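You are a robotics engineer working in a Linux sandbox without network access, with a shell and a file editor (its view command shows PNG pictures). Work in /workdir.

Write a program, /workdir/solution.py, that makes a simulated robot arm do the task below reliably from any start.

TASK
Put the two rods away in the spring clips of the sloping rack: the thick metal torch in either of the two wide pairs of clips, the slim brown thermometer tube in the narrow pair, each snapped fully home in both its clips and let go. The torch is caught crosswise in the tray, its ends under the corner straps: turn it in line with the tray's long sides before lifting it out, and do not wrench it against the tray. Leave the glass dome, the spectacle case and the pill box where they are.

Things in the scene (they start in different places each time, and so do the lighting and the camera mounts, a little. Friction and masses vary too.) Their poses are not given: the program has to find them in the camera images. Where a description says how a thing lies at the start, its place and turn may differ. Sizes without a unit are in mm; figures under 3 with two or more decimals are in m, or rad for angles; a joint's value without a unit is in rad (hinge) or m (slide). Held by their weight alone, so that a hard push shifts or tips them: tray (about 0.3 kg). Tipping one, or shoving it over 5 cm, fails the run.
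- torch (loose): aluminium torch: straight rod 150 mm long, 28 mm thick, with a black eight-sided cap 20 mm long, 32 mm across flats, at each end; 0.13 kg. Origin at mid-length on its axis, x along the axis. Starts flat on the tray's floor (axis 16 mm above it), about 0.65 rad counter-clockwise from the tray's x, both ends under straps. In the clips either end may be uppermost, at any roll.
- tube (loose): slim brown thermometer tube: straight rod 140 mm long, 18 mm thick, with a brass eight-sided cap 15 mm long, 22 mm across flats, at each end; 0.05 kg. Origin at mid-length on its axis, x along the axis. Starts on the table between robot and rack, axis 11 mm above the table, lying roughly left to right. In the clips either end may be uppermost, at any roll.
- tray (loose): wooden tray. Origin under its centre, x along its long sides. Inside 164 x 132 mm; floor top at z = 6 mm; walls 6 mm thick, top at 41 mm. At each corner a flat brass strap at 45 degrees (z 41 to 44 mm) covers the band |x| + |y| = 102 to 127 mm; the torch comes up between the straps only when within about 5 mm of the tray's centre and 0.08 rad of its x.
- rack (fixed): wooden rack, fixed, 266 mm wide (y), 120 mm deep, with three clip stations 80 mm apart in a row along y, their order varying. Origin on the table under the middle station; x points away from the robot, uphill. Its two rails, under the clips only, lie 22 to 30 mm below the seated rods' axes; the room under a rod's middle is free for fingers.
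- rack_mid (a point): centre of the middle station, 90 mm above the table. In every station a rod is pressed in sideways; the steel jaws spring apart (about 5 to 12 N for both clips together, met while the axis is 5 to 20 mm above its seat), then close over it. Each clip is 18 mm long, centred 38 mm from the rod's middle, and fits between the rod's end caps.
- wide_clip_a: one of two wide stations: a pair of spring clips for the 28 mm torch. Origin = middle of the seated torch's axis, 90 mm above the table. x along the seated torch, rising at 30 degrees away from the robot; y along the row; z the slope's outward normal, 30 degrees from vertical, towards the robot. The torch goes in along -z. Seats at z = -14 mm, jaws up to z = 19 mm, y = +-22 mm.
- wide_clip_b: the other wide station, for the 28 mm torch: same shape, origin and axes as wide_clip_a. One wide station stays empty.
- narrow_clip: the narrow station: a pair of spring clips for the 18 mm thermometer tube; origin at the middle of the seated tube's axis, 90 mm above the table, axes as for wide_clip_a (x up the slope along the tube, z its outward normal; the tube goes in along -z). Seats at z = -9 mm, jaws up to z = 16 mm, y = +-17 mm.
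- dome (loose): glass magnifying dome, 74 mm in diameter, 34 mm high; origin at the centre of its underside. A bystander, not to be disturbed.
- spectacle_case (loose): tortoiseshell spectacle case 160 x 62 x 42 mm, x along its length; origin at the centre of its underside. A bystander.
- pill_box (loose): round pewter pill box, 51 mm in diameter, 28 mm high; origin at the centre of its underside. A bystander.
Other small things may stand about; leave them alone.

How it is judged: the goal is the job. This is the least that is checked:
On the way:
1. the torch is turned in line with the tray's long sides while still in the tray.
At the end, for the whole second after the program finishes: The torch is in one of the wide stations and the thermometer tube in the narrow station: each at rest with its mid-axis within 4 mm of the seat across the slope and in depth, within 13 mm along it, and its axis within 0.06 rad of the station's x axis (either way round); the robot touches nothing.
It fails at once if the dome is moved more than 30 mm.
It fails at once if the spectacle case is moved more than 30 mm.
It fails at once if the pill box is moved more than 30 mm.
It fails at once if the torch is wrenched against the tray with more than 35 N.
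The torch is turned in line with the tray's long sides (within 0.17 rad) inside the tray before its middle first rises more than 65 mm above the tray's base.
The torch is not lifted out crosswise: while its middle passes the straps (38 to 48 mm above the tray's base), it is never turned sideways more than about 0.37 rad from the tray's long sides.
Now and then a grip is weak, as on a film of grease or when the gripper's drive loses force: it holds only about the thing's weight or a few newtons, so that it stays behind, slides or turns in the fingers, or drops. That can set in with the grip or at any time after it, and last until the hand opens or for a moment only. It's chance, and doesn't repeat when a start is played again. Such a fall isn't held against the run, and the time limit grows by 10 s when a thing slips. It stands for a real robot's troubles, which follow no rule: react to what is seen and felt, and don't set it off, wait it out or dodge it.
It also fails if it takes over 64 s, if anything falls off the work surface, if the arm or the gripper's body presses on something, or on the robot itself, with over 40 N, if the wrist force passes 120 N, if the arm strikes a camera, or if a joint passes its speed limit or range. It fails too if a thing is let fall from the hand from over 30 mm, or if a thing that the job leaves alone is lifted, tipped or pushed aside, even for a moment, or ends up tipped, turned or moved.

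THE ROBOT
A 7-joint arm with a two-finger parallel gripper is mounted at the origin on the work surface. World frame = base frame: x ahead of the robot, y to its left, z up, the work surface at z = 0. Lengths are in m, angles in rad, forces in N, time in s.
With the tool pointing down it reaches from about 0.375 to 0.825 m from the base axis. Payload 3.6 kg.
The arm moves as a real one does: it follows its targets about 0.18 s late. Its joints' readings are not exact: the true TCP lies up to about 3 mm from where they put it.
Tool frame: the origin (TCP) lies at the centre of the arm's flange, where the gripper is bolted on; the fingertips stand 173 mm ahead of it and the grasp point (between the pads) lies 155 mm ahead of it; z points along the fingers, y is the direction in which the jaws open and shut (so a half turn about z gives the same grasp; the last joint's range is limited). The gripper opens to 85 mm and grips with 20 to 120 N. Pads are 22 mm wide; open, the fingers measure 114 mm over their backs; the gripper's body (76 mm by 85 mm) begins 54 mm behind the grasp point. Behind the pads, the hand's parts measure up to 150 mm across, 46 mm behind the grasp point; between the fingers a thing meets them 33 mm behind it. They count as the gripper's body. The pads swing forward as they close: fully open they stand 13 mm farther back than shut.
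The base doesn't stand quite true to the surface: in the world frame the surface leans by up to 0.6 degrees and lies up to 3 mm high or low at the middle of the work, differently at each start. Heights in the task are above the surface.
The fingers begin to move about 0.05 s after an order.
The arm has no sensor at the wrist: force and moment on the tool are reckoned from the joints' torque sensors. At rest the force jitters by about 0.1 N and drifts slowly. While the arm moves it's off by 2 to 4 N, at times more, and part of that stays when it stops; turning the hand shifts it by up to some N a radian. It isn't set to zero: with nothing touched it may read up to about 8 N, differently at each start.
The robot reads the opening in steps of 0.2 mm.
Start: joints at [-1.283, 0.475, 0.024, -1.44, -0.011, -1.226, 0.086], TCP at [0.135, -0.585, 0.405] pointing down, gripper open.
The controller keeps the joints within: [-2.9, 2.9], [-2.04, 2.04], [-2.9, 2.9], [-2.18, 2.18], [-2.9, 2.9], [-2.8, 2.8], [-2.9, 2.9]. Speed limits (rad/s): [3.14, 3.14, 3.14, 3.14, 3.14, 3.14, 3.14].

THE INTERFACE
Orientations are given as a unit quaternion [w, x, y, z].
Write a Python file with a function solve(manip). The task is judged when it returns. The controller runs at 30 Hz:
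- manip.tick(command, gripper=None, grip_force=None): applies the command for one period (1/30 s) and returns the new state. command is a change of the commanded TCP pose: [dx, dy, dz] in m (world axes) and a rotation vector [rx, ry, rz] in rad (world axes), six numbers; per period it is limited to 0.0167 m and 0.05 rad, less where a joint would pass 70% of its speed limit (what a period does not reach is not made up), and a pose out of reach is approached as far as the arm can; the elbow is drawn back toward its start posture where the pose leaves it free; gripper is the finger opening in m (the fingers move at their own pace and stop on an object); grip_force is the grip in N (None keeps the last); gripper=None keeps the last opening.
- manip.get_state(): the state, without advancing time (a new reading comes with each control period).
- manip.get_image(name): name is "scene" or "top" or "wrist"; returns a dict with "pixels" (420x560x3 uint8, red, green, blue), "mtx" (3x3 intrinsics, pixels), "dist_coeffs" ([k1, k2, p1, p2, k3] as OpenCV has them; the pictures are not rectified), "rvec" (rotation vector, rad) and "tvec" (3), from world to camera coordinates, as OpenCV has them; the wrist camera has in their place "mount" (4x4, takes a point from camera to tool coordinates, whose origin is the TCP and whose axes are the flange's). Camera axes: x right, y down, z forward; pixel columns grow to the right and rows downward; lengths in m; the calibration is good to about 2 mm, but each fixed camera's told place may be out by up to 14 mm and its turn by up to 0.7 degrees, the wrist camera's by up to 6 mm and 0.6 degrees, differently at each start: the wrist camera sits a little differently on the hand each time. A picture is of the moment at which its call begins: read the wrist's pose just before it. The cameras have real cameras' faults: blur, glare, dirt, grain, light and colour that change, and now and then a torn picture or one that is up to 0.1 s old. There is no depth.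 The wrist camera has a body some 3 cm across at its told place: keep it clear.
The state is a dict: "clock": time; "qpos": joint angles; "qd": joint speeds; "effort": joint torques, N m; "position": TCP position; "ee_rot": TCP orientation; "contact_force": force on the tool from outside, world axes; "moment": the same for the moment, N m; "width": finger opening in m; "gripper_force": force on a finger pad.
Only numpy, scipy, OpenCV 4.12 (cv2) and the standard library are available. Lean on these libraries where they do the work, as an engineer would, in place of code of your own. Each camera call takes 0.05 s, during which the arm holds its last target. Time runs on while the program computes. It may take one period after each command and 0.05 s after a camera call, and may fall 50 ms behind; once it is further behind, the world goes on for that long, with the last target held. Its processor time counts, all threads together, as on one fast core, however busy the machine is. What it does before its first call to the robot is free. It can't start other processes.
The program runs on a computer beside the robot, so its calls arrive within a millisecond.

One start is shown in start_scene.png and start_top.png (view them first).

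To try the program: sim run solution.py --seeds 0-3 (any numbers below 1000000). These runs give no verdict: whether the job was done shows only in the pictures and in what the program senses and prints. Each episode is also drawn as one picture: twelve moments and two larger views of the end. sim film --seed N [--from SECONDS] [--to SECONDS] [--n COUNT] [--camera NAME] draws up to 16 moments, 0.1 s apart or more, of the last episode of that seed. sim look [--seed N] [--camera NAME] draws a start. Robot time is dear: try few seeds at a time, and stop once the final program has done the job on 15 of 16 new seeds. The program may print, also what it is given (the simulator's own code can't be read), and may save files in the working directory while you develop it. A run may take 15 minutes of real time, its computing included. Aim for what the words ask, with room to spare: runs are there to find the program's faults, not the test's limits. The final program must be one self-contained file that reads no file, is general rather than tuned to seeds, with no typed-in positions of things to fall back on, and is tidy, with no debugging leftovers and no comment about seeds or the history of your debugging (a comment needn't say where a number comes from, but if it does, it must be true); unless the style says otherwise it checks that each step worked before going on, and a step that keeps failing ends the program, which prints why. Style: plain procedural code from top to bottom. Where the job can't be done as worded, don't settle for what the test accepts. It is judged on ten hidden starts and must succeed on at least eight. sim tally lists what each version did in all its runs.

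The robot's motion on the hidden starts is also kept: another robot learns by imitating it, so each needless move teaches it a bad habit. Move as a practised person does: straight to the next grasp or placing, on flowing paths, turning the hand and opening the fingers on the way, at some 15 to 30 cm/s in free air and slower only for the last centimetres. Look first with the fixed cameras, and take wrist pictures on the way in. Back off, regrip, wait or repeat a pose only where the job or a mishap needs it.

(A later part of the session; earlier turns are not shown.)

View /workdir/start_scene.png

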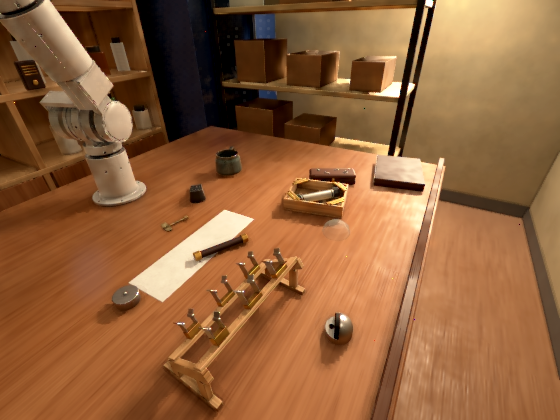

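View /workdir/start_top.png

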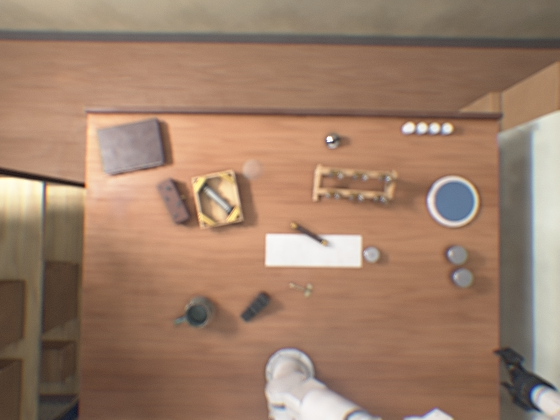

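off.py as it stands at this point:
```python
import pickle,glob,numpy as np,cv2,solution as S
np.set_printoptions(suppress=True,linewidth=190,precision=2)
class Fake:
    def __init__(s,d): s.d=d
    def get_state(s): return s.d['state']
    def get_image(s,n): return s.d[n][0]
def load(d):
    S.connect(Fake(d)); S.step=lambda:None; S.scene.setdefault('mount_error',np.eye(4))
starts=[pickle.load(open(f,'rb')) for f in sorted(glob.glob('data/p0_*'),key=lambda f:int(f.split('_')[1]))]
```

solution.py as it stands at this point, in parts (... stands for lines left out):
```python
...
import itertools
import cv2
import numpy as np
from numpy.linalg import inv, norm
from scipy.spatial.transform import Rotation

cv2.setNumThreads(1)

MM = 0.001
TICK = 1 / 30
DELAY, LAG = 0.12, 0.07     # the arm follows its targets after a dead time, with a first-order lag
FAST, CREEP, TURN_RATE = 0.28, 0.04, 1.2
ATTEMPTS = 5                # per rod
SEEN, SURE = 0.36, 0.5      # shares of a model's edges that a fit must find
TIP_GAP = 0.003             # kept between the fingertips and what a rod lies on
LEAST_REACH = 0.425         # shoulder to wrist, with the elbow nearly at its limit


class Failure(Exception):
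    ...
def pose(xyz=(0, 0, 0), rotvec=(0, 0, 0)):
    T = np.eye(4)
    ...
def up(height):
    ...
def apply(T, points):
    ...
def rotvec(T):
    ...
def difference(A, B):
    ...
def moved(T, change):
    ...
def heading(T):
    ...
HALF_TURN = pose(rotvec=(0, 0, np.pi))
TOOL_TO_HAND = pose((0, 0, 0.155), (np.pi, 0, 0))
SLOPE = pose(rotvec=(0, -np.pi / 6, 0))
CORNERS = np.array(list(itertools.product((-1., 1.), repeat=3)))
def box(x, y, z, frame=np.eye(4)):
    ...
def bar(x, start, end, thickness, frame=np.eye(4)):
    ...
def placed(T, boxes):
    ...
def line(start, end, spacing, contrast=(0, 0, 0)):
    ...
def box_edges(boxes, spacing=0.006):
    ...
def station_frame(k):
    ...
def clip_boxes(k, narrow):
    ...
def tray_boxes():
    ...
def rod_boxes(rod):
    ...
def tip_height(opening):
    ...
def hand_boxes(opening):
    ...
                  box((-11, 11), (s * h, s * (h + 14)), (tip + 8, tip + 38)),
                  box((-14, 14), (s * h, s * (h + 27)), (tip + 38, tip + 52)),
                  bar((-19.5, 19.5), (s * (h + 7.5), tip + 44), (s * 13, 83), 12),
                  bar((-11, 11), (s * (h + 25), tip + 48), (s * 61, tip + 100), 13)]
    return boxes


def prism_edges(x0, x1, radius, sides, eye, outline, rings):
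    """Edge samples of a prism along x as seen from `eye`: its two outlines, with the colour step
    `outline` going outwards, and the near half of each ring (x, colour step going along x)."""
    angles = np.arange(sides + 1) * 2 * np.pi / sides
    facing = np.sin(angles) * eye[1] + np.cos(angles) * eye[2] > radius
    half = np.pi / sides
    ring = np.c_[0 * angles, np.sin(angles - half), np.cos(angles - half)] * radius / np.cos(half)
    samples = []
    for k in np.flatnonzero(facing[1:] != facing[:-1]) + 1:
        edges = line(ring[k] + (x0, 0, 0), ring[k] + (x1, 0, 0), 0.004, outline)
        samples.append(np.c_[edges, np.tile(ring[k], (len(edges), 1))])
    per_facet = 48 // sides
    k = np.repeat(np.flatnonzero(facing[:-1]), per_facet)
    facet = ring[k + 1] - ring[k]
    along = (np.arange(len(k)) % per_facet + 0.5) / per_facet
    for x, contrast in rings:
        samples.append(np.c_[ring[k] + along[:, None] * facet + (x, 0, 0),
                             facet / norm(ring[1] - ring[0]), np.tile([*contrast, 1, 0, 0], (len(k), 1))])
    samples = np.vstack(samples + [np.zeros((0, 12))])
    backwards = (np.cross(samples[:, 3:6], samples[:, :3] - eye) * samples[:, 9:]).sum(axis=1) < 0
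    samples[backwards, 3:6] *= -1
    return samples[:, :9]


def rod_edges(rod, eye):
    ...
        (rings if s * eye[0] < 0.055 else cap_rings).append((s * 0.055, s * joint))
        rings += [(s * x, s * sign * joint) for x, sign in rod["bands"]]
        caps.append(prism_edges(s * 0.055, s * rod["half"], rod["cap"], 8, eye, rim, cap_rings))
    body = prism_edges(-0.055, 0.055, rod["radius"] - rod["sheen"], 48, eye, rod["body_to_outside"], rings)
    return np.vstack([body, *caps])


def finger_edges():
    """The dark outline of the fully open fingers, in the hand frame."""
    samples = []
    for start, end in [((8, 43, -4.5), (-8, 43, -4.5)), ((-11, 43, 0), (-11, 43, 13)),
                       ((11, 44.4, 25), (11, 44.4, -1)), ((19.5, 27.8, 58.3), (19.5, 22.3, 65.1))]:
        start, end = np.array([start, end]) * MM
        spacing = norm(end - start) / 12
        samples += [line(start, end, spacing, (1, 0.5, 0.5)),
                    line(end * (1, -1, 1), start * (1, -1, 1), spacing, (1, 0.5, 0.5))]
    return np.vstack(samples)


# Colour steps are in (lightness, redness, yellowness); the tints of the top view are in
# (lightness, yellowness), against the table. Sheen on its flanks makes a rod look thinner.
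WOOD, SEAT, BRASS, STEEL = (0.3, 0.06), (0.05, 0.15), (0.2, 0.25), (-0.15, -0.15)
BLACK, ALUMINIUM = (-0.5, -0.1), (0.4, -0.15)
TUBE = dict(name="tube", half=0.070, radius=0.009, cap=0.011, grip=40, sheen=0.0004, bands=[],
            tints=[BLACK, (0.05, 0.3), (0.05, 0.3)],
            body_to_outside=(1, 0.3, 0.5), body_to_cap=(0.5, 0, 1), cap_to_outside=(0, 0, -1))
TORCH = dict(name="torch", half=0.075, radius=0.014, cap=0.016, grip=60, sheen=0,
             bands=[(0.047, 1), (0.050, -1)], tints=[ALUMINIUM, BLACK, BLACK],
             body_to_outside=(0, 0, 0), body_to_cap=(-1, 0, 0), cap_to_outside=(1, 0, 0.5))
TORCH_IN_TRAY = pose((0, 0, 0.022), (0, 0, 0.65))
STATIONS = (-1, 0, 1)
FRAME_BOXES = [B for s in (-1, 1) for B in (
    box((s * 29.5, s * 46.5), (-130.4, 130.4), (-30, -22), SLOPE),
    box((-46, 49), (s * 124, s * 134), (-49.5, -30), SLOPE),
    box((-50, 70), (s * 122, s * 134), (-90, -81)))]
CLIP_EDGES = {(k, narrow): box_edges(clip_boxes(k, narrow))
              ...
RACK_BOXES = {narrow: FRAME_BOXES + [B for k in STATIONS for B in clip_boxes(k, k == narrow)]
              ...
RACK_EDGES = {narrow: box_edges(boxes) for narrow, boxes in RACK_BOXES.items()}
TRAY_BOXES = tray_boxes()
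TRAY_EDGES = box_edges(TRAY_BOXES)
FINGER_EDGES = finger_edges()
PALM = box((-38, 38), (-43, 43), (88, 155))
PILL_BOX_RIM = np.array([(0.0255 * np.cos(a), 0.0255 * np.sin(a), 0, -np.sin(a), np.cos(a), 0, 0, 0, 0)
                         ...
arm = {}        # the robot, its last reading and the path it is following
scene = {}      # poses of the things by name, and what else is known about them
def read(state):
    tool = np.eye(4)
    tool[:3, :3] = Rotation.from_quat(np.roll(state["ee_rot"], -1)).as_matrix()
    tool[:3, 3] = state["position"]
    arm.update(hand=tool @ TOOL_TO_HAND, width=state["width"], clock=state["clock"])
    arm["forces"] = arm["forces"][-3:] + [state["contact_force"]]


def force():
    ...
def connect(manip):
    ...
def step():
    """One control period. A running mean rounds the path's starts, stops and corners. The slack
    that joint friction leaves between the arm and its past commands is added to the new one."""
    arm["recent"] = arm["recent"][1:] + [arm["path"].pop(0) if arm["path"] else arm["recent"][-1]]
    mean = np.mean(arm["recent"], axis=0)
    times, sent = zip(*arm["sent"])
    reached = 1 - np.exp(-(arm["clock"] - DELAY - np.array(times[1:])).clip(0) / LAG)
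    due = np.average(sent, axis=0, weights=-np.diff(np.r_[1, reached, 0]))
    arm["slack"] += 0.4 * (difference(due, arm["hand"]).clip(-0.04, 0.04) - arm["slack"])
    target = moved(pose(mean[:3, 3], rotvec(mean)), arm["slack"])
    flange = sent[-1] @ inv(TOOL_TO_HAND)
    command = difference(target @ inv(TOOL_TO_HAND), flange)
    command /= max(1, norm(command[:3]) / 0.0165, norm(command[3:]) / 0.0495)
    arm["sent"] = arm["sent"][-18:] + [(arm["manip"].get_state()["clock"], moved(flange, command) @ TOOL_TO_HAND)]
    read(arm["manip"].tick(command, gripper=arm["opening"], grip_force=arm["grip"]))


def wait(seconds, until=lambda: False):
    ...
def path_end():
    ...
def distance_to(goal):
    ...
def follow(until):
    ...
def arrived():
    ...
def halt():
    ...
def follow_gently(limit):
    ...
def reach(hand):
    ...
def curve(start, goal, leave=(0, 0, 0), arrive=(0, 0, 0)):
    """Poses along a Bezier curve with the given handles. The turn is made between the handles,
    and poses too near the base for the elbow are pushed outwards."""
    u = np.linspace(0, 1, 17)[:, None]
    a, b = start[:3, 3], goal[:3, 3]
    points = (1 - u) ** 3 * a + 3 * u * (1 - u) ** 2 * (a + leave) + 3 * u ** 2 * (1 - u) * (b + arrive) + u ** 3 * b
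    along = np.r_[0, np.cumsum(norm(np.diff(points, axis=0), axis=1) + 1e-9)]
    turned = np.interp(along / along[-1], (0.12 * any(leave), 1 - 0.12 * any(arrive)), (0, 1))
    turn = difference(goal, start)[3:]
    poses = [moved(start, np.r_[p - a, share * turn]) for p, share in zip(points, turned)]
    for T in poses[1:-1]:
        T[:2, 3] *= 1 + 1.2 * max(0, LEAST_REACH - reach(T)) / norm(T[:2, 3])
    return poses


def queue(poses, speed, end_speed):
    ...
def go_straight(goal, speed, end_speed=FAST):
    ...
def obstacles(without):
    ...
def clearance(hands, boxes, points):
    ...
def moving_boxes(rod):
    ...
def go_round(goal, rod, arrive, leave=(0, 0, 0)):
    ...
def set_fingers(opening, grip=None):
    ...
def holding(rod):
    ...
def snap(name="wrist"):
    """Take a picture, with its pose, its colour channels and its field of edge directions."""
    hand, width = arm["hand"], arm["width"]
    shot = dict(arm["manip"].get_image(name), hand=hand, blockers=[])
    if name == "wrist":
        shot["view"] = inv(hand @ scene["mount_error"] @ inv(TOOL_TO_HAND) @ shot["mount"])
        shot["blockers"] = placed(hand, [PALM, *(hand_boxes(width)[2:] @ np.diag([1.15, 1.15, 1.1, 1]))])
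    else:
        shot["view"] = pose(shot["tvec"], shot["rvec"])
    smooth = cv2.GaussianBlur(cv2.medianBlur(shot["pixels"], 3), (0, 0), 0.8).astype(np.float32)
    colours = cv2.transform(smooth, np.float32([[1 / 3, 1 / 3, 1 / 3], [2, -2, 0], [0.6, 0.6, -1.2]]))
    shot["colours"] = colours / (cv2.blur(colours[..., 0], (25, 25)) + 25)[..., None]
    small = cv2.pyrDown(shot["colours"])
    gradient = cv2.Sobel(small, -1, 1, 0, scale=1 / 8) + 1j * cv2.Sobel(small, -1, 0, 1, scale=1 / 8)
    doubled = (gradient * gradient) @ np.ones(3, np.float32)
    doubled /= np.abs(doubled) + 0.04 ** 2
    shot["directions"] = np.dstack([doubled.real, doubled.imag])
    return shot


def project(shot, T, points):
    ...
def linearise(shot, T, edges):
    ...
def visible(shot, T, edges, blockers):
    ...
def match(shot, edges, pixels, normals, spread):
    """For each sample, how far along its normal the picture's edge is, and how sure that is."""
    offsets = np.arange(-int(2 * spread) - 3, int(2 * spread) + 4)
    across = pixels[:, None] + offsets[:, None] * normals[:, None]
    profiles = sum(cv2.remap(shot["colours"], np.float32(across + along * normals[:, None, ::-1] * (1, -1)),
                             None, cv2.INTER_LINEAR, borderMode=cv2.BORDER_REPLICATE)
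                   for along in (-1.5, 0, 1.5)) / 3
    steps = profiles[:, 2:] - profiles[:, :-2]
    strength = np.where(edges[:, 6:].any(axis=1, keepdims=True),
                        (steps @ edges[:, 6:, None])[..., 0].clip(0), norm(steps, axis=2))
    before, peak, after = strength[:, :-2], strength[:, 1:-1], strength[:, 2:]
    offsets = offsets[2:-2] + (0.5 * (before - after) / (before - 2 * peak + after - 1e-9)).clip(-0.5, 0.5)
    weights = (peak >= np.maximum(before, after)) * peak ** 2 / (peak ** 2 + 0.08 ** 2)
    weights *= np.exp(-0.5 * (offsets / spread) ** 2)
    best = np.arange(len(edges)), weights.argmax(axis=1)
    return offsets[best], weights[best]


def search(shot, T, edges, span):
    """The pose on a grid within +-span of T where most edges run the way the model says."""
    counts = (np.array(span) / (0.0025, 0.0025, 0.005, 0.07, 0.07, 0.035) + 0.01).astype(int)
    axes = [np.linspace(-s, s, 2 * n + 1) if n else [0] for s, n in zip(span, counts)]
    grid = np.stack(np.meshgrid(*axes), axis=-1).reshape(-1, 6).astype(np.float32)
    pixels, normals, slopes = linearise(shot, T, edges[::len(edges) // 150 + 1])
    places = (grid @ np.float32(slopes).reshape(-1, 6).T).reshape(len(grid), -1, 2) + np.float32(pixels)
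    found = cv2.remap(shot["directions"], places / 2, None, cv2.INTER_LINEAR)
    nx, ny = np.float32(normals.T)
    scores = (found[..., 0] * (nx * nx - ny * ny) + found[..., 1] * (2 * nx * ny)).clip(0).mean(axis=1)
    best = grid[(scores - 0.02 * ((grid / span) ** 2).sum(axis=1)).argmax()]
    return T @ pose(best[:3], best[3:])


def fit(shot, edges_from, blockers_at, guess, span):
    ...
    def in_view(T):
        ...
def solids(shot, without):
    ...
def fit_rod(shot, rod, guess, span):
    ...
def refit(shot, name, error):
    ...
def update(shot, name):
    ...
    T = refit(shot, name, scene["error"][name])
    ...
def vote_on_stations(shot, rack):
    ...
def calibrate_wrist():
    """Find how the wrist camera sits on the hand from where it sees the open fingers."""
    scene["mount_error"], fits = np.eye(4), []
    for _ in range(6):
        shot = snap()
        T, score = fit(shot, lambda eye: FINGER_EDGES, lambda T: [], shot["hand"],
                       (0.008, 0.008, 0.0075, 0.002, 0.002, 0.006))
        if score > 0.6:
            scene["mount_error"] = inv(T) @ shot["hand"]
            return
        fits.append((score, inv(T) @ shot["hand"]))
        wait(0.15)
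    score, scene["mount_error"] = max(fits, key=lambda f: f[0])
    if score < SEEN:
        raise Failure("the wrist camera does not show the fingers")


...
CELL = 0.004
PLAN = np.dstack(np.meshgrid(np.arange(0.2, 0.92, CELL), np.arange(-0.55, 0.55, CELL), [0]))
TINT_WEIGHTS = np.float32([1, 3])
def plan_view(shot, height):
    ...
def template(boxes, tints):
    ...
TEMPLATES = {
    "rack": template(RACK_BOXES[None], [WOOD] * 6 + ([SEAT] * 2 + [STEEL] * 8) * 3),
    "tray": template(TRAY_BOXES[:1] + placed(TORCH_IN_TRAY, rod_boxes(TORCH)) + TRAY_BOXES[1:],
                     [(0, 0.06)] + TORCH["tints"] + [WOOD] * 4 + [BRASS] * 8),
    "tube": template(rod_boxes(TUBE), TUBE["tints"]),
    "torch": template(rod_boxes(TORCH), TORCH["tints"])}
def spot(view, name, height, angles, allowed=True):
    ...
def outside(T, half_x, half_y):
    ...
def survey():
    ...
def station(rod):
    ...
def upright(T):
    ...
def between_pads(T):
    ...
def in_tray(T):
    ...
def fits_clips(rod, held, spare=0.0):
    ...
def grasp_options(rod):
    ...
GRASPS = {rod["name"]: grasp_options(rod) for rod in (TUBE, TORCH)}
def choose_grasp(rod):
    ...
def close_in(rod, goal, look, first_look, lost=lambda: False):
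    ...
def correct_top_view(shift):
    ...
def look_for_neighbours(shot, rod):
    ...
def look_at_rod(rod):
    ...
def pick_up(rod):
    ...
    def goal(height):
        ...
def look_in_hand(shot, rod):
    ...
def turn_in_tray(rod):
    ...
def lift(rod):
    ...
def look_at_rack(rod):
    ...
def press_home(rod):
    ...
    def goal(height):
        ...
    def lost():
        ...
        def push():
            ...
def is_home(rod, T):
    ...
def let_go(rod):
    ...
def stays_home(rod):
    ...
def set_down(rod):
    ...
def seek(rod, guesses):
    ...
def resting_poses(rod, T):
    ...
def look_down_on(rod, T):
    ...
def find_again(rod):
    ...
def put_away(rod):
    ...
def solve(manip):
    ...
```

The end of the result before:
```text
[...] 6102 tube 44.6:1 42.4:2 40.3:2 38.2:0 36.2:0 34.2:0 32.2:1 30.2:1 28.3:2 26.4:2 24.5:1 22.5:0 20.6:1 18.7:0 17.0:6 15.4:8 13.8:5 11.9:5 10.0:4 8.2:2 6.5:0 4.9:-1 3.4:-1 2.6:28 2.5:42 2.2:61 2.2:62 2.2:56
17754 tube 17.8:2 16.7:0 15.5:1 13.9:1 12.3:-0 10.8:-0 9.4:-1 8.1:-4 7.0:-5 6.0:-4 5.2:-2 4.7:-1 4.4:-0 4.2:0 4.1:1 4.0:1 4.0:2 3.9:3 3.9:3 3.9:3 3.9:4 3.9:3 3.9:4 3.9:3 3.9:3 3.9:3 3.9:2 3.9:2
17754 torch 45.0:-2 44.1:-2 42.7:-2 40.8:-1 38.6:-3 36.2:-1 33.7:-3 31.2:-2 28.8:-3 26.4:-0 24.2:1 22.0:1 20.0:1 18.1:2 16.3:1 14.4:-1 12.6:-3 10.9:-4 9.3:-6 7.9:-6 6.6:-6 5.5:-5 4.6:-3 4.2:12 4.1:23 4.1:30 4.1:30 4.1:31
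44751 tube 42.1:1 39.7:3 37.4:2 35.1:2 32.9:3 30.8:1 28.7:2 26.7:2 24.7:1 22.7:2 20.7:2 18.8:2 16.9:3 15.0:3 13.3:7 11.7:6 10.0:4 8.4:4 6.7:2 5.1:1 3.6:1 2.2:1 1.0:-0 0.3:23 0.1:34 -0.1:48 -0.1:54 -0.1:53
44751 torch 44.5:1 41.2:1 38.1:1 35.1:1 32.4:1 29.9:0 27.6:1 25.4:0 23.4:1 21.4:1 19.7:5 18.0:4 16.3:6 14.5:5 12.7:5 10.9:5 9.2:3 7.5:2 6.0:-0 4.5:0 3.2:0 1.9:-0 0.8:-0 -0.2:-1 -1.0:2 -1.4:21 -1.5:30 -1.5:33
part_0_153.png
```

```bash
cd /workdir; cat > q2.py <<'E'
import pickle,sys,numpy as np, solution as S
np.set_printoptions(suppress=True,linewidth=190,precision=2)
d=pickle.load(open('data/r_%s.pkl'%sys.argv[1],'rb'))
for st,ref,sl in d['log'][::6]:
    if float(sys.argv[2])<st['clock']<float(sys.argv[3]): S.arm['forces']=[]; S.read(st); print(round(st['clock'],2),st['qpos'],np.abs(st['qd']).max().round(2),'yaw %.2f'%S.heading(ref),'reach %.3f'%S.reach(ref),(sl*1e3).round())
E
python3 q2.py 49083 0 7; python3 q2.py 44751 2 9
```

```text
0.48 [-1.29  0.48  0.03 -1.44 -0.01 -1.22  0.08] 0.0 yaw -1.34 reach 0.671 [ 0.  0.  0. -0. -0.  0.]
0.82 [-1.28  0.47  0.03 -1.44 -0.01 -1.22  0.09] 0.08 yaw -1.34 reach 0.661 [ 0.  0. -0.  1.  0.  1.]
1.02 [-1.24  0.44  0.02 -1.49 -0.01 -1.21  0.13] 0.39 yaw -1.39 reach 0.634 [ 1.  0. -1.  3. -2.  6.]
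1.22 [-1.16  0.39  0.01 -1.56  0.01 -1.19  0.27] 0.99 yaw -1.58 reach 0.613 [ 1.  1. -2.  2. -3.  9.]
1.42 [-1.06  0.36 -0.02 -1.62  0.03 -1.18  0.5 ] 1.33 yaw -1.81 reach 0.597 [-2.  1. -2.  2. -2. -1.]
1.62 [-0.98  0.34 -0.05 -1.67  0.07 -1.16  0.78] 1.4 yaw -2.05 reach 0.582 [-3. -0. -2.  2. -2. -7.]
1.82 [-0.9   0.33 -0.08 -1.71  0.11 -1.15  1.06] 1.39 yaw -2.29 reach 0.565 [-3. -1. -2.  1. -1. -9.]
2.02 [-0.82  0.31 -0.1  -1.75  0.15 -1.12  1.34] 1.4 yaw -2.53 reach 0.549 [ -3.  -1.  -2.   1.  -0. -10.]
2.22 [-0.74  0.3  -0.12 -1.79  0.19 -1.08  1.62] 1.43 yaw -2.76 reach 0.533 [ -3.  -2.  -2.   0.   1. -10.]
2.42 [-0.65  0.28 -0.13 -1.83  0.22 -1.03  1.91] 1.46 yaw -3.00 reach 0.518 [ -3.  -2.  -2.  -0.   2. -10.]
2.62 [-0.55  0.27 -0.15 -1.86  0.24 -0.97  2.2 ] 1.51 yaw 3.04 reach 0.505 [ -3.  -2.  -2.  -1.   2. -10.]
2.82 [-0.45  0.27 -0.16 -1.89  0.26 -0.91  2.51] 1.56 yaw 2.80 reach 0.494 [ -2.  -3.  -2.  -3.   1. -10.]
3.02 [-0.3   0.28 -0.24 -1.91  0.3  -0.85  2.79] 1.32 yaw 2.56 reach 0.487 [ -2.  -3.  -3.  -3.   4. -11.]
3.22 [ 0.02  0.41 -0.59 -1.86  0.51 -0.86  2.88] 2.07 yaw 2.32 reach 0.484 [  6.   1.  -1. -15.   0. -35.]
3.42 [ 0.33  0.67 -1.02 -1.79  0.87 -0.99  2.89] 2.15 yaw 2.08 reach 0.488 [ 18.  10.   4. -29. -16. -40.]
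3.62 [ 0.47  1.05 -1.44 -1.74  1.28 -1.32  2.89] 2.04 yaw 1.96 reach 0.499 [ 30.  20.   4. -35. -30. -40.]
3.82 [ 0.42  1.42 -1.82 -1.73  1.62 -1.73  2.89] 1.75 yaw 1.96 reach 0.508 [ 39.  38.  -9. -22. -20. -40.]
4.07 [ 0.4   1.58 -1.93 -1.75  1.76 -1.88  2.89] 0.13 yaw 1.96 reach 0.511 [ 40.  40. -18.  -9.  -6. -40.]
4.34 [ 0.41  1.59 -1.9  -1.75  1.77 -1.86  2.89] 0.16 yaw 1.96 reach 0.511 [ 40.  40. -20.  -6.   3. -40.]
4.54 [ 0.41  1.59 -1.85 -1.75  1.76 -1.81  2.89] 0.39 yaw 1.98 reach 0.509 [ 40.  40. -16.  -6.   3. -40.]
4.74 [ 0.42  1.56 -1.77 -1.75  1.75 -1.72  2.89] 0.45 yaw 1.98 reach 0.509 [ 40.  40. -15.  -8.  -0. -40.]
4.99 [ 0.44  1.54 -1.7  -1.75  1.74 -1.65  2.88] 0.2 yaw 1.98 reach 0.509 [ 40.  40. -16.  -8.  -1. -40.]
5.19 [ 0.45  1.53 -1.66 -1.75  1.73 -1.61  2.87] 0.27 yaw 1.99 reach 0.510 [ 40.  40. -16.  -7.   0. -40.]
5.39 [ 0.46  1.5  -1.6  -1.74  1.72 -1.55  2.86] 0.29 yaw 1.99 reach 0.511 [ 40.  40. -17.  -7.   1. -40.]
5.59 [ 0.47  1.49 -1.55 -1.74  1.71 -1.49  2.86] 0.19 yaw 1.99 reach 0.511 [ 40.  40. -17.  -7.   1. -40.]
5.79 [ 0.47  1.48 -1.53 -1.74  1.71 -1.47  2.86] 0.03 yaw 1.99 reach 0.511 [ 40.  40. -18.  -7.   2. -40.]
5.99 [ 0.46  1.48 -1.53 -1.74  1.71 -1.47  2.86] 0.01 yaw 1.99 reach 0.511 [ 40.  40. -17.  -7.   2. -40.]
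6.19 [ 0.46  1.48 -1.53 -1.74  1.71 -1.47  2.86] 0.0 yaw 1.99 reach 0.511 [ 40.  40. -17.  -7.   2. -40.]
6.39 [ 0.46  1.48 -1.53 -1.74  1.71 -1.47  2.86] 0.0 yaw 1.99 reach 0.511 [ 40.  40. -17.  -6.   2. -40.]
6.59 [ 0.46  1.48 -1.53 -1.74  1.71 -1.47  2.86] 0.0 yaw 1.99 reach 0.511 [ 40.  40. -17.  -6.   2. -40.]
6.79 [ 0.46  1.48 -1.53 -1.74  1.71 -1.47  2.86] 0.0 yaw 1.99 reach 0.511 [ 40.  40. -17.  -6.   2. -40.]
6.99 [ 0.46  1.48 -1.53 -1.74  1.71 -1.47  2.86] 0.06 yaw 1.99 reach 0.510 [ 40.  40. -17.  -6.   2. -40.]
2.07 [-1.01  0.24  0.2  -1.89 -0.13 -1.02 -0.74] 0.78 yaw 0.19 reach 0.530 [-4. -1. -2.  2.  4. -1.]
2.27 [-0.96  0.22  0.22 -1.93 -0.14 -0.99 -0.89] 0.77 yaw 0.43 reach 0.517 [-3. -1. -2.  1.  4. -1.]
2.47 [-0.92  0.21  0.25 -1.98 -0.16 -0.96 -1.05] 0.77 yaw 0.67 reach 0.506 [-3. -1. -2.  0.  4. -1.]
2.67 [-0.87  0.2   0.27 -2.01 -0.17 -0.92 -1.2 ] 0.76 yaw 0.90 reach 0.496 [-3. -1. -2. -1.  4. -1.]
2.87 [-0.82  0.2   0.29 -2.05 -0.19 -0.89 -1.35] 0.76 yaw 1.14 reach 0.487 [-3. -1. -2. -2.  3. -1.]
3.07 [-0.76  0.2   0.31 -2.07 -0.2  -0.86 -1.51] 0.76 yaw 1.38 reach 0.480 [-2. -2. -3. -2.  2. -1.]
3.27 [-0.71  0.21  0.32 -2.1  -0.22 -0.82 -1.65] 0.71 yaw 1.60 reach 0.475 [-2. -2. -4. -0.  3. -1.]
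3.52 [-0.63  0.24  0.33 -2.12 -0.24 -0.78 -1.75] 0.35 yaw 1.65 reach 0.472 [-2. -1. -5.  0.  4.  8.]
3.72 [-0.56  0.27  0.31 -2.12 -0.26 -0.74 -1.73] 0.34 yaw 1.64 reach 0.461 [-1. -0. -4. -1.  4.  5.]
3.92 [-0.5   0.32  0.26 -2.15 -0.22 -0.64 -1.73] 0.53 yaw 1.62 reach 0.441 [-3. -2. -4. -3. 10. -7.]
4.22 [-0.44  0.39  0.16 -2.17 -0.09 -0.5  -1.84] 0.3 yaw 1.61 reach 0.433 [ -3.  -2.  -5.  -2.   2. -11.]
4.42 [-0.42  0.42  0.12 -2.17 -0.04 -0.47 -1.88] 0.15 yaw 1.61 reach 0.431 [-2. -2. -4. -2.  1. -8.]
4.62 [-0.4   0.45  0.1  -2.17 -0.02 -0.44 -1.91] 0.18 yaw 1.61 reach 0.429 [-1. -1. -2. -4.  0. -3.]
4.82 [-0.38  0.48  0.07 -2.17  0.   -0.4  -1.92] 0.15 yaw 1.61 reach 0.428 [ 0. -1. -1. -5. -1. -1.]
5.02 [-0.36  0.5   0.06 -2.16  0.01 -0.38 -1.94] 0.07 yaw 1.61 reach 0.428 [-0. -0. -2. -5. -1.  0.]
5.22 [-0.35  0.51  0.05 -2.16  0.03 -0.38 -1.95] 0.06 yaw 1.61 reach 0.428 [-1. -0. -2. -4.  0.  0.]
5.42 [-0.35  0.51  0.04 -2.16  0.04 -0.38 -1.96] 0.06 yaw 1.61 reach 0.428 [-2.  0. -2. -4.  2.  1.]
5.62 [-0.34  0.51  0.03 -2.15  0.05 -0.39 -1.97] 0.19 yaw 1.61 reach 0.433 [-1. -0. -1. -5. -0.  1.]
5.82 [-0.34  0.46  0.02 -2.14  0.06 -0.45 -1.97] 0.36 yaw 1.51 reach 0.440 [-1. -0. -1. -6. -2.  3.]
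6.02 [-0.36  0.4   0.01 -2.11  0.13 -0.51 -1.93] 0.47 yaw 1.29 reach 0.439 [-2. -1.  1. -6.  0.  6.]
6.22 [-0.39  0.37 -0.01 -2.09  0.24 -0.54 -1.85] 0.53 yaw 1.07 reach 0.436 [-2. -1.  0. -4. -0. -0.]
6.42 [-0.42  0.34 -0.03 -2.08  0.34 -0.54 -1.75] 0.55 yaw 0.85 reach 0.433 [-1. -1.  0. -3. -1. -3.]
6.62 [-0.43  0.32 -0.06 -2.08  0.43 -0.54 -1.63] 0.64 yaw 0.62 reach 0.428 [-1. -2.  0. -3. -2. -4.]
6.82 [-0.43  0.3  -0.1  -2.07  0.51 -0.52 -1.5 ] 0.74 yaw 0.39 reach 0.426 [-1. -2.  0. -3. -2. -4.]
7.02 [-0.42  0.28 -0.14 -2.07  0.57 -0.5  -1.34] 0.86 yaw 0.15 reach 0.425 [-1.  0.  0. -3. -2.  0.]
7.27 [-0.38  0.27 -0.19 -2.05  0.63 -0.46 -1.13] 0.81 yaw -0.10 reach 0.426 [ 1.  2.  0.  0. -3. -0.]
7.47 [-0.34  0.27 -0.23 -2.04  0.65 -0.43 -0.99] 0.42 yaw -0.18 reach 0.434 [ 0.  3. -0.  0. -1.  2.]
7.72 [-0.37  0.33 -0.21 -2.01  0.71 -0.39 -0.97] 0.21 yaw -0.19 reach 0.440 [-1.  0. -2.  3.  3. -6.]
7.92 [-0.41  0.37 -0.17 -2.    0.74 -0.37 -1.01] 0.18 yaw -0.18 reach 0.443 [-1.  0. -2.  2.  3. -1.]
8.12 [-0.44  0.4  -0.14 -2.    0.77 -0.35 -1.04] 0.17 yaw -0.18 reach 0.445 [-1.  1. -2.  2.  4.  0.]
8.32 [-0.46  0.42 -0.11 -1.99  0.78 -0.33 -1.07] 0.14 yaw -0.18 reach 0.447 [-1.  1. -2.  2.  4.  1.]
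8.52 [-0.48  0.44 -0.08 -1.99  0.8  -0.31 -1.08] 0.12 yaw -0.18 reach 0.449 [-2.  1. -2.  2.  4.  0.]
8.72 [-0.49  0.46 -0.06 -1.99  0.81 -0.29 -1.09] 0.09 yaw -0.18 reach 0.451 [-1.  1. -2.  2.  4.  1.]
8.97 [-0.5   0.46 -0.05 -1.99  0.81 -0.29 -1.1 ] 0.04 yaw -0.18 reach 0.450 [-0.  1. -4.  1.  4.  2.]
```

```bash
cd /workdir; cat > ed.py <<'E'
s=open('/workdir/solution.py').read()
def rep(a,b):
    global s
    assert s.count(a)==1,(s.count(a),a)
    s=s.replace(a,b)
def between(a,b,new):
    global s
    i=s.index(a); j=s.index(b,i) if b else len(s)
    s=s[:i]+new+s[j:]
def save(): open('/workdir/solution.py','w').write(s)
E
python3 - <<'E'
from ed import *
rep("FAST, CREEP, TURN_RATE = 0.28, 0.04, 1.2","FAST, CREEP, TURN_RATE = 0.28, 0.04, 1.35")
rep('''difference(due, arm["hand"]).clip(-0.04, 0.04)''','''difference(due, arm["hand"])''')
rep('''arm["forces"][-3:] +''','''arm["forces"][-2:] +''')
rep('''    """Poses along a Bezier curve with the given handles. The turn is made between the handles,
    and poses too near the base for the elbow are pushed outwards."""''','''    """Poses along a Bezier curve with the given handles. The hand turns between the handles, never
    through the back, where its last joint ends; poses too near the base are pushed outwards."""''')
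rep('''    turn = difference(goal, start)[3:]
    poses = [moved(start, np.r_[p - a, share * turn]) for p, share in zip(points, turned)]
''','''    yaw = heading(goal) - heading(start)
    tilt = rotvec(inv(pose(rotvec=(0, 0, yaw)) @ start) @ goal)
    poses = [moved(start, np.r_[p - a, 0, 0, share * yaw]) @ pose(rotvec=share * tilt)
             for p, share in zip(points, turned)]
''')
between("def prism_edges","def finger_edges",'''def prism_edges(x0, x1, radius, sides, eye, outline, near_rings, far_rings=()):
    """Edge samples of a prism along x as seen from `eye`: its two outlines, with the colour step
    `outline` going outwards, and the near or far halves of rings (x, colour step going along x)."""
    angles = np.arange(sides + 1) * 2 * np.pi / sides
    facing = np.sin(angles) * eye[1] + np.cos(angles) * eye[2] > radius
    half = np.pi / sides
    ring = np.c_[0 * angles, np.sin(angles - half), np.cos(angles - half)] * radius / np.cos(half)
    samples = [np.zeros((0, 12))]
    for k in np.flatnonzero(facing[1:] != facing[:-1]) + 1:
        edges = line(ring[k] + (x0, 0, 0), ring[k] + (x1, 0, 0), 0.004, outline)
        samples.append(np.c_[edges, np.tile(ring[k], (len(edges), 1))])
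    per_facet = 48 // sides
    for rings, facets in ((near_rings, facing), (far_rings, ~facing)):
        k = np.repeat(np.flatnonzero(facets[:-1]), per_facet)
        facet = ring[k + 1] - ring[k]
        points = ring[k] + facet * (np.arange(len(k))[:, None] % per_facet + 0.5) / per_facet
        samples += [np.c_[points + (x, 0, 0), facet / norm(ring[1] - ring[0]),
                          np.tile([*contrast, 1, 0, 0], (len(k), 1))] for x, contrast in rings]
    samples = np.vstack(samples)
    backwards = (np.cross(samples[:, 3:6], samples[:, :3] - eye) * samples[:, 9:]).sum(axis=1) < 0
    samples[backwards, 3:6] *= -1
    return samples[:, :9]


def rod_edges(rod, eye):
    joint, rim = np.array(rod["body_to_cap"]), np.array(rod["cap_to_outside"])
    body_rings, caps = [], []
    for s in (-1, 1):
        end, face_shows = s * rod["half"], s * eye[0] > rod["half"] + 0.01
        near, far = ([(end, 0 * rim)], [(end, s * rim * rod["face"])]) if face_shows else ([(end, s * rim)], [])
        (body_rings if s * eye[0] < 0.055 and rod is TORCH else near).append((s * 0.055, s * joint))
        body_rings += [(s * x, s * sign * joint) for x, sign in rod["bands"]]
        caps.append(prism_edges(s * 0.055, end, rod["cap"], 8, eye, rim, near, far))
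    body = prism_edges(-0.055, 0.055, rod["radius"] - rod["sheen"], 48, eye, rod["body_to_outside"], body_rings)
    return np.vstack([body, *caps])


''')
rep("sheen=0.0004,","sheen=0.0004, face=0,"); rep("sheen=0,","sheen=0, face=0,")
rep('''    places = (grid @ np.float32(slopes).reshape(-1, 6).T).reshape(len(grid), -1, 2) + np.float32(pixels)
    found = cv2.remap(shot["directions"], places / 2, None, cv2.INTER_LINEAR)
    nx, ny = np.float32(normals.T)
    scores = (found[..., 0] * (nx * nx - ny * ny) + found[..., 1] * (2 * nx * ny)).clip(0).mean(axis=1)
    best = grid[(scores - ''','''    nx, ny = np.float32(normals.T)
    scores = []
    for part in np.array_split(grid, len(grid) // 2000 + 1):
        places = (part @ np.float32(slopes).reshape(-1, 6).T).reshape(len(part), -1, 2) + np.float32(pixels)
        found = cv2.remap(shot["directions"], places / 2, None, cv2.INTER_LINEAR)
        scores.append((found[..., 0] * (nx * nx - ny * ny) + found[..., 1] * (2 * nx * ny)).clip(0).mean(axis=1))
    best = grid[(np.hstack(scores) - ''')
rep('''    shot["colours"] = colours / (cv2.blur(colours[..., 0], (25, 25)) + 25)[..., None]
    small = cv2.pyrDown(shot["colours"])
    gradient = cv2.Sobel(small, -1, 1, 0, scale=1 / 8) + 1j * cv2.Sobel(small, -1, 0, 1, scale=1 / 8)
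    doubled = (gradient * gradient) @ np.ones(3, np.float32)
    doubled /= np.abs(doubled) + 0.04 ** 2
''','''    colours /= (cv2.blur(colours[..., 0], (25, 25)) + 25)[..., None]
    small = cv2.pyrDown(colours)
    gradient = cv2.Sobel(small, -1, 1, 0, scale=1 / 8) + 1j * cv2.Sobel(small, -1, 0, 1, scale=1 / 8)
    doubled = (gradient * gradient) @ np.ones(3, np.float32)
    contrast = np.clip(np.sqrt(np.percentile(np.abs(doubled[:130:2, ::2]), PCT)) * GAIN, *CLIP)
    shot["colours"] = colours / np.float32(contrast)
    doubled /= np.abs(doubled) + np.float32(contrast / 2) ** 2
''')
rep("peak ** 2 / (peak ** 2 + 0.08 ** 2)","peak ** 2 / (peak ** 2 + 1)")
rep("TICK = 1 / 30\n","TICK = 1 / 30\nPCT, GAIN, CLIP = 75, 2, (0.08, 0.08)\n")
save()
E
cat > o4.py <<'E'
from off import *
import sys
load(starts[0]); runs={t:pickle.load(open('data/r_%s.pkl'%t,'rb')) for t in('4646','6102','17754','44751','49083')}
def shot(d,f):
    n,_,im=d['ims'][f['im']]; S.arm['manip']=Fake({n:[im]}); S.scene['mount_error']=np.eye(4); sh=S.snap(n); sh['view']=f['view']; return sh
def kind(f):
    w=f['who']; return 'rack' if 'rack' in w else 'tray' if w.endswith('tray') else None if 'neigh' in w or 'calib' in w else 'torch' if 'torch' in w else 'tube'
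def ef(f):
    k=kind(f); return (lambda e:S.rod_edges(S.TUBE if k=='tube' else S.TORCH,e)) if k in('tube','torch') else (lambda e:f['E'])
if __name__=='__main__':
  for S.PCT,S.GAIN,S.CLIP in((75,2,(.08,.08)),(75,2,(.05,.05)),(60,3,(.03,.09)),(75,2,(.03,.09)),(85,1.2,(.03,.09)),(50,3,(.03,.09))):
    R={}
    for t,d in runs.items():
        for f in d['fits']:
            k=kind(f)
            if not k or d['ims'][f['im']][0]!='wrist' or f['span'][0]==.02 and f['span'][1]==.001: continue
            sh=shot(d,f); T,sc=S.fit(sh,ef(f),lambda T:f['bl'],f['T'],(.003,.003,.003,.003,.003,.02))
            fs=max(S.fit(sh,ef(f),lambda T:f['bl'] if k in('tube','torch') else [],f['T']@S.pose((.022*s,.03*s,0),(0,0,.15*s)),(.012,.012,.005,.003,.003,.08))[1] for s in(1,-1))
            R.setdefault(k,[]).append((sc,fs))
    print(S.PCT,S.GAIN,S.CLIP,*[(k,np.percentile(np.array(v)[:,0],[0,10,50]),np.percentile(np.array(v)[:,1],[50,90,100])) for k,v in R.items()],sep='\n   ')
E
OMP_NUM_THREADS=1 python3 o4.py | sed 's/array//g'
```

```text
75
   2
   (0.08, 0.08)
   ('tube', ([0.39, 0.45, 0.56]), ([0.14, 0.22, 0.3 ]))
   ('rack', ([0.24, 0.29, 0.48]), ([0.17, 0.22, 0.23]))
   ('tray', ([0.25, 0.34, 0.44]), ([0.17, 0.22, 0.23]))
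   ('torch', ([0.41, 0.42, 0.58]), ([0.13, 0.21, 0.25]))
75
   2
   (0.05, 0.05)
   ('tube', ([0.51, 0.54, 0.66]), ([0.19, 0.25, 0.36]))
   ('rack', ([0.33, 0.38, 0.57]), ([0.25, 0.29, 0.3 ]))
   ('tray', ([0.34, 0.42, 0.52]), ([0.24, 0.29, 0.3 ]))
   ('torch', ([0.51, 0.54, 0.67]), ([0.18, 0.29, 0.34]))
60
   3
   (0.03, 0.09)
   ('tube', ([0.45, 0.5 , 0.62]), ([0.16, 0.23, 0.31]))
   ('rack', ([0.26, 0.38, 0.51]), ([0.19, 0.25, 0.27]))
   ('tray', ([0.3 , 0.37, 0.47]), ([0.18, 0.23, 0.23]))
   ('torch', ([0.47, 0.49, 0.63]), ([0.16, 0.22, 0.23]))
75
   2
   (0.03, 0.09)
   ('tube', ([0.45, 0.51, 0.6 ]), ([0.16, 0.22, 0.31]))
   ('rack', ([0.25, 0.38, 0.51]), ([0.19, 0.24, 0.25]))
   ('tray', ([0.31, 0.36, 0.47]), ([0.18, 0.23, 0.23]))
   ('torch', ([0.47, 0.5 , 0.63]), ([0.16, 0.22, 0.23]))
85
   1.2
   (0.03, 0.09)
   ('tube', ([0.48, 0.53, 0.62]), ([0.17, 0.24, 0.34]))
   ('rack', ([0.28, 0.39, 0.53]), ([0.21, 0.26, 0.27]))
   ('tray', ([0.34, 0.39, 0.49]), ([0.21, 0.25, 0.26]))
   ('torch', ([0.48, 0.53, 0.65]), ([0.18, 0.23, 0.24]))
50
   3
   (0.03, 0.09)
   ('tube', ([0.48, 0.55, 0.66]), ([0.18, 0.25, 0.36]))
   ('rack', ([0.31, 0.42, 0.56]), ([0.22, 0.3 , 0.34]))
   ('tray', ([0.35, 0.41, 0.51]), ([0.22, 0.26, 0.26]))
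   ('torch', ([0.53, 0.54, 0.66]), ([0.19, 0.26, 0.28]))
```

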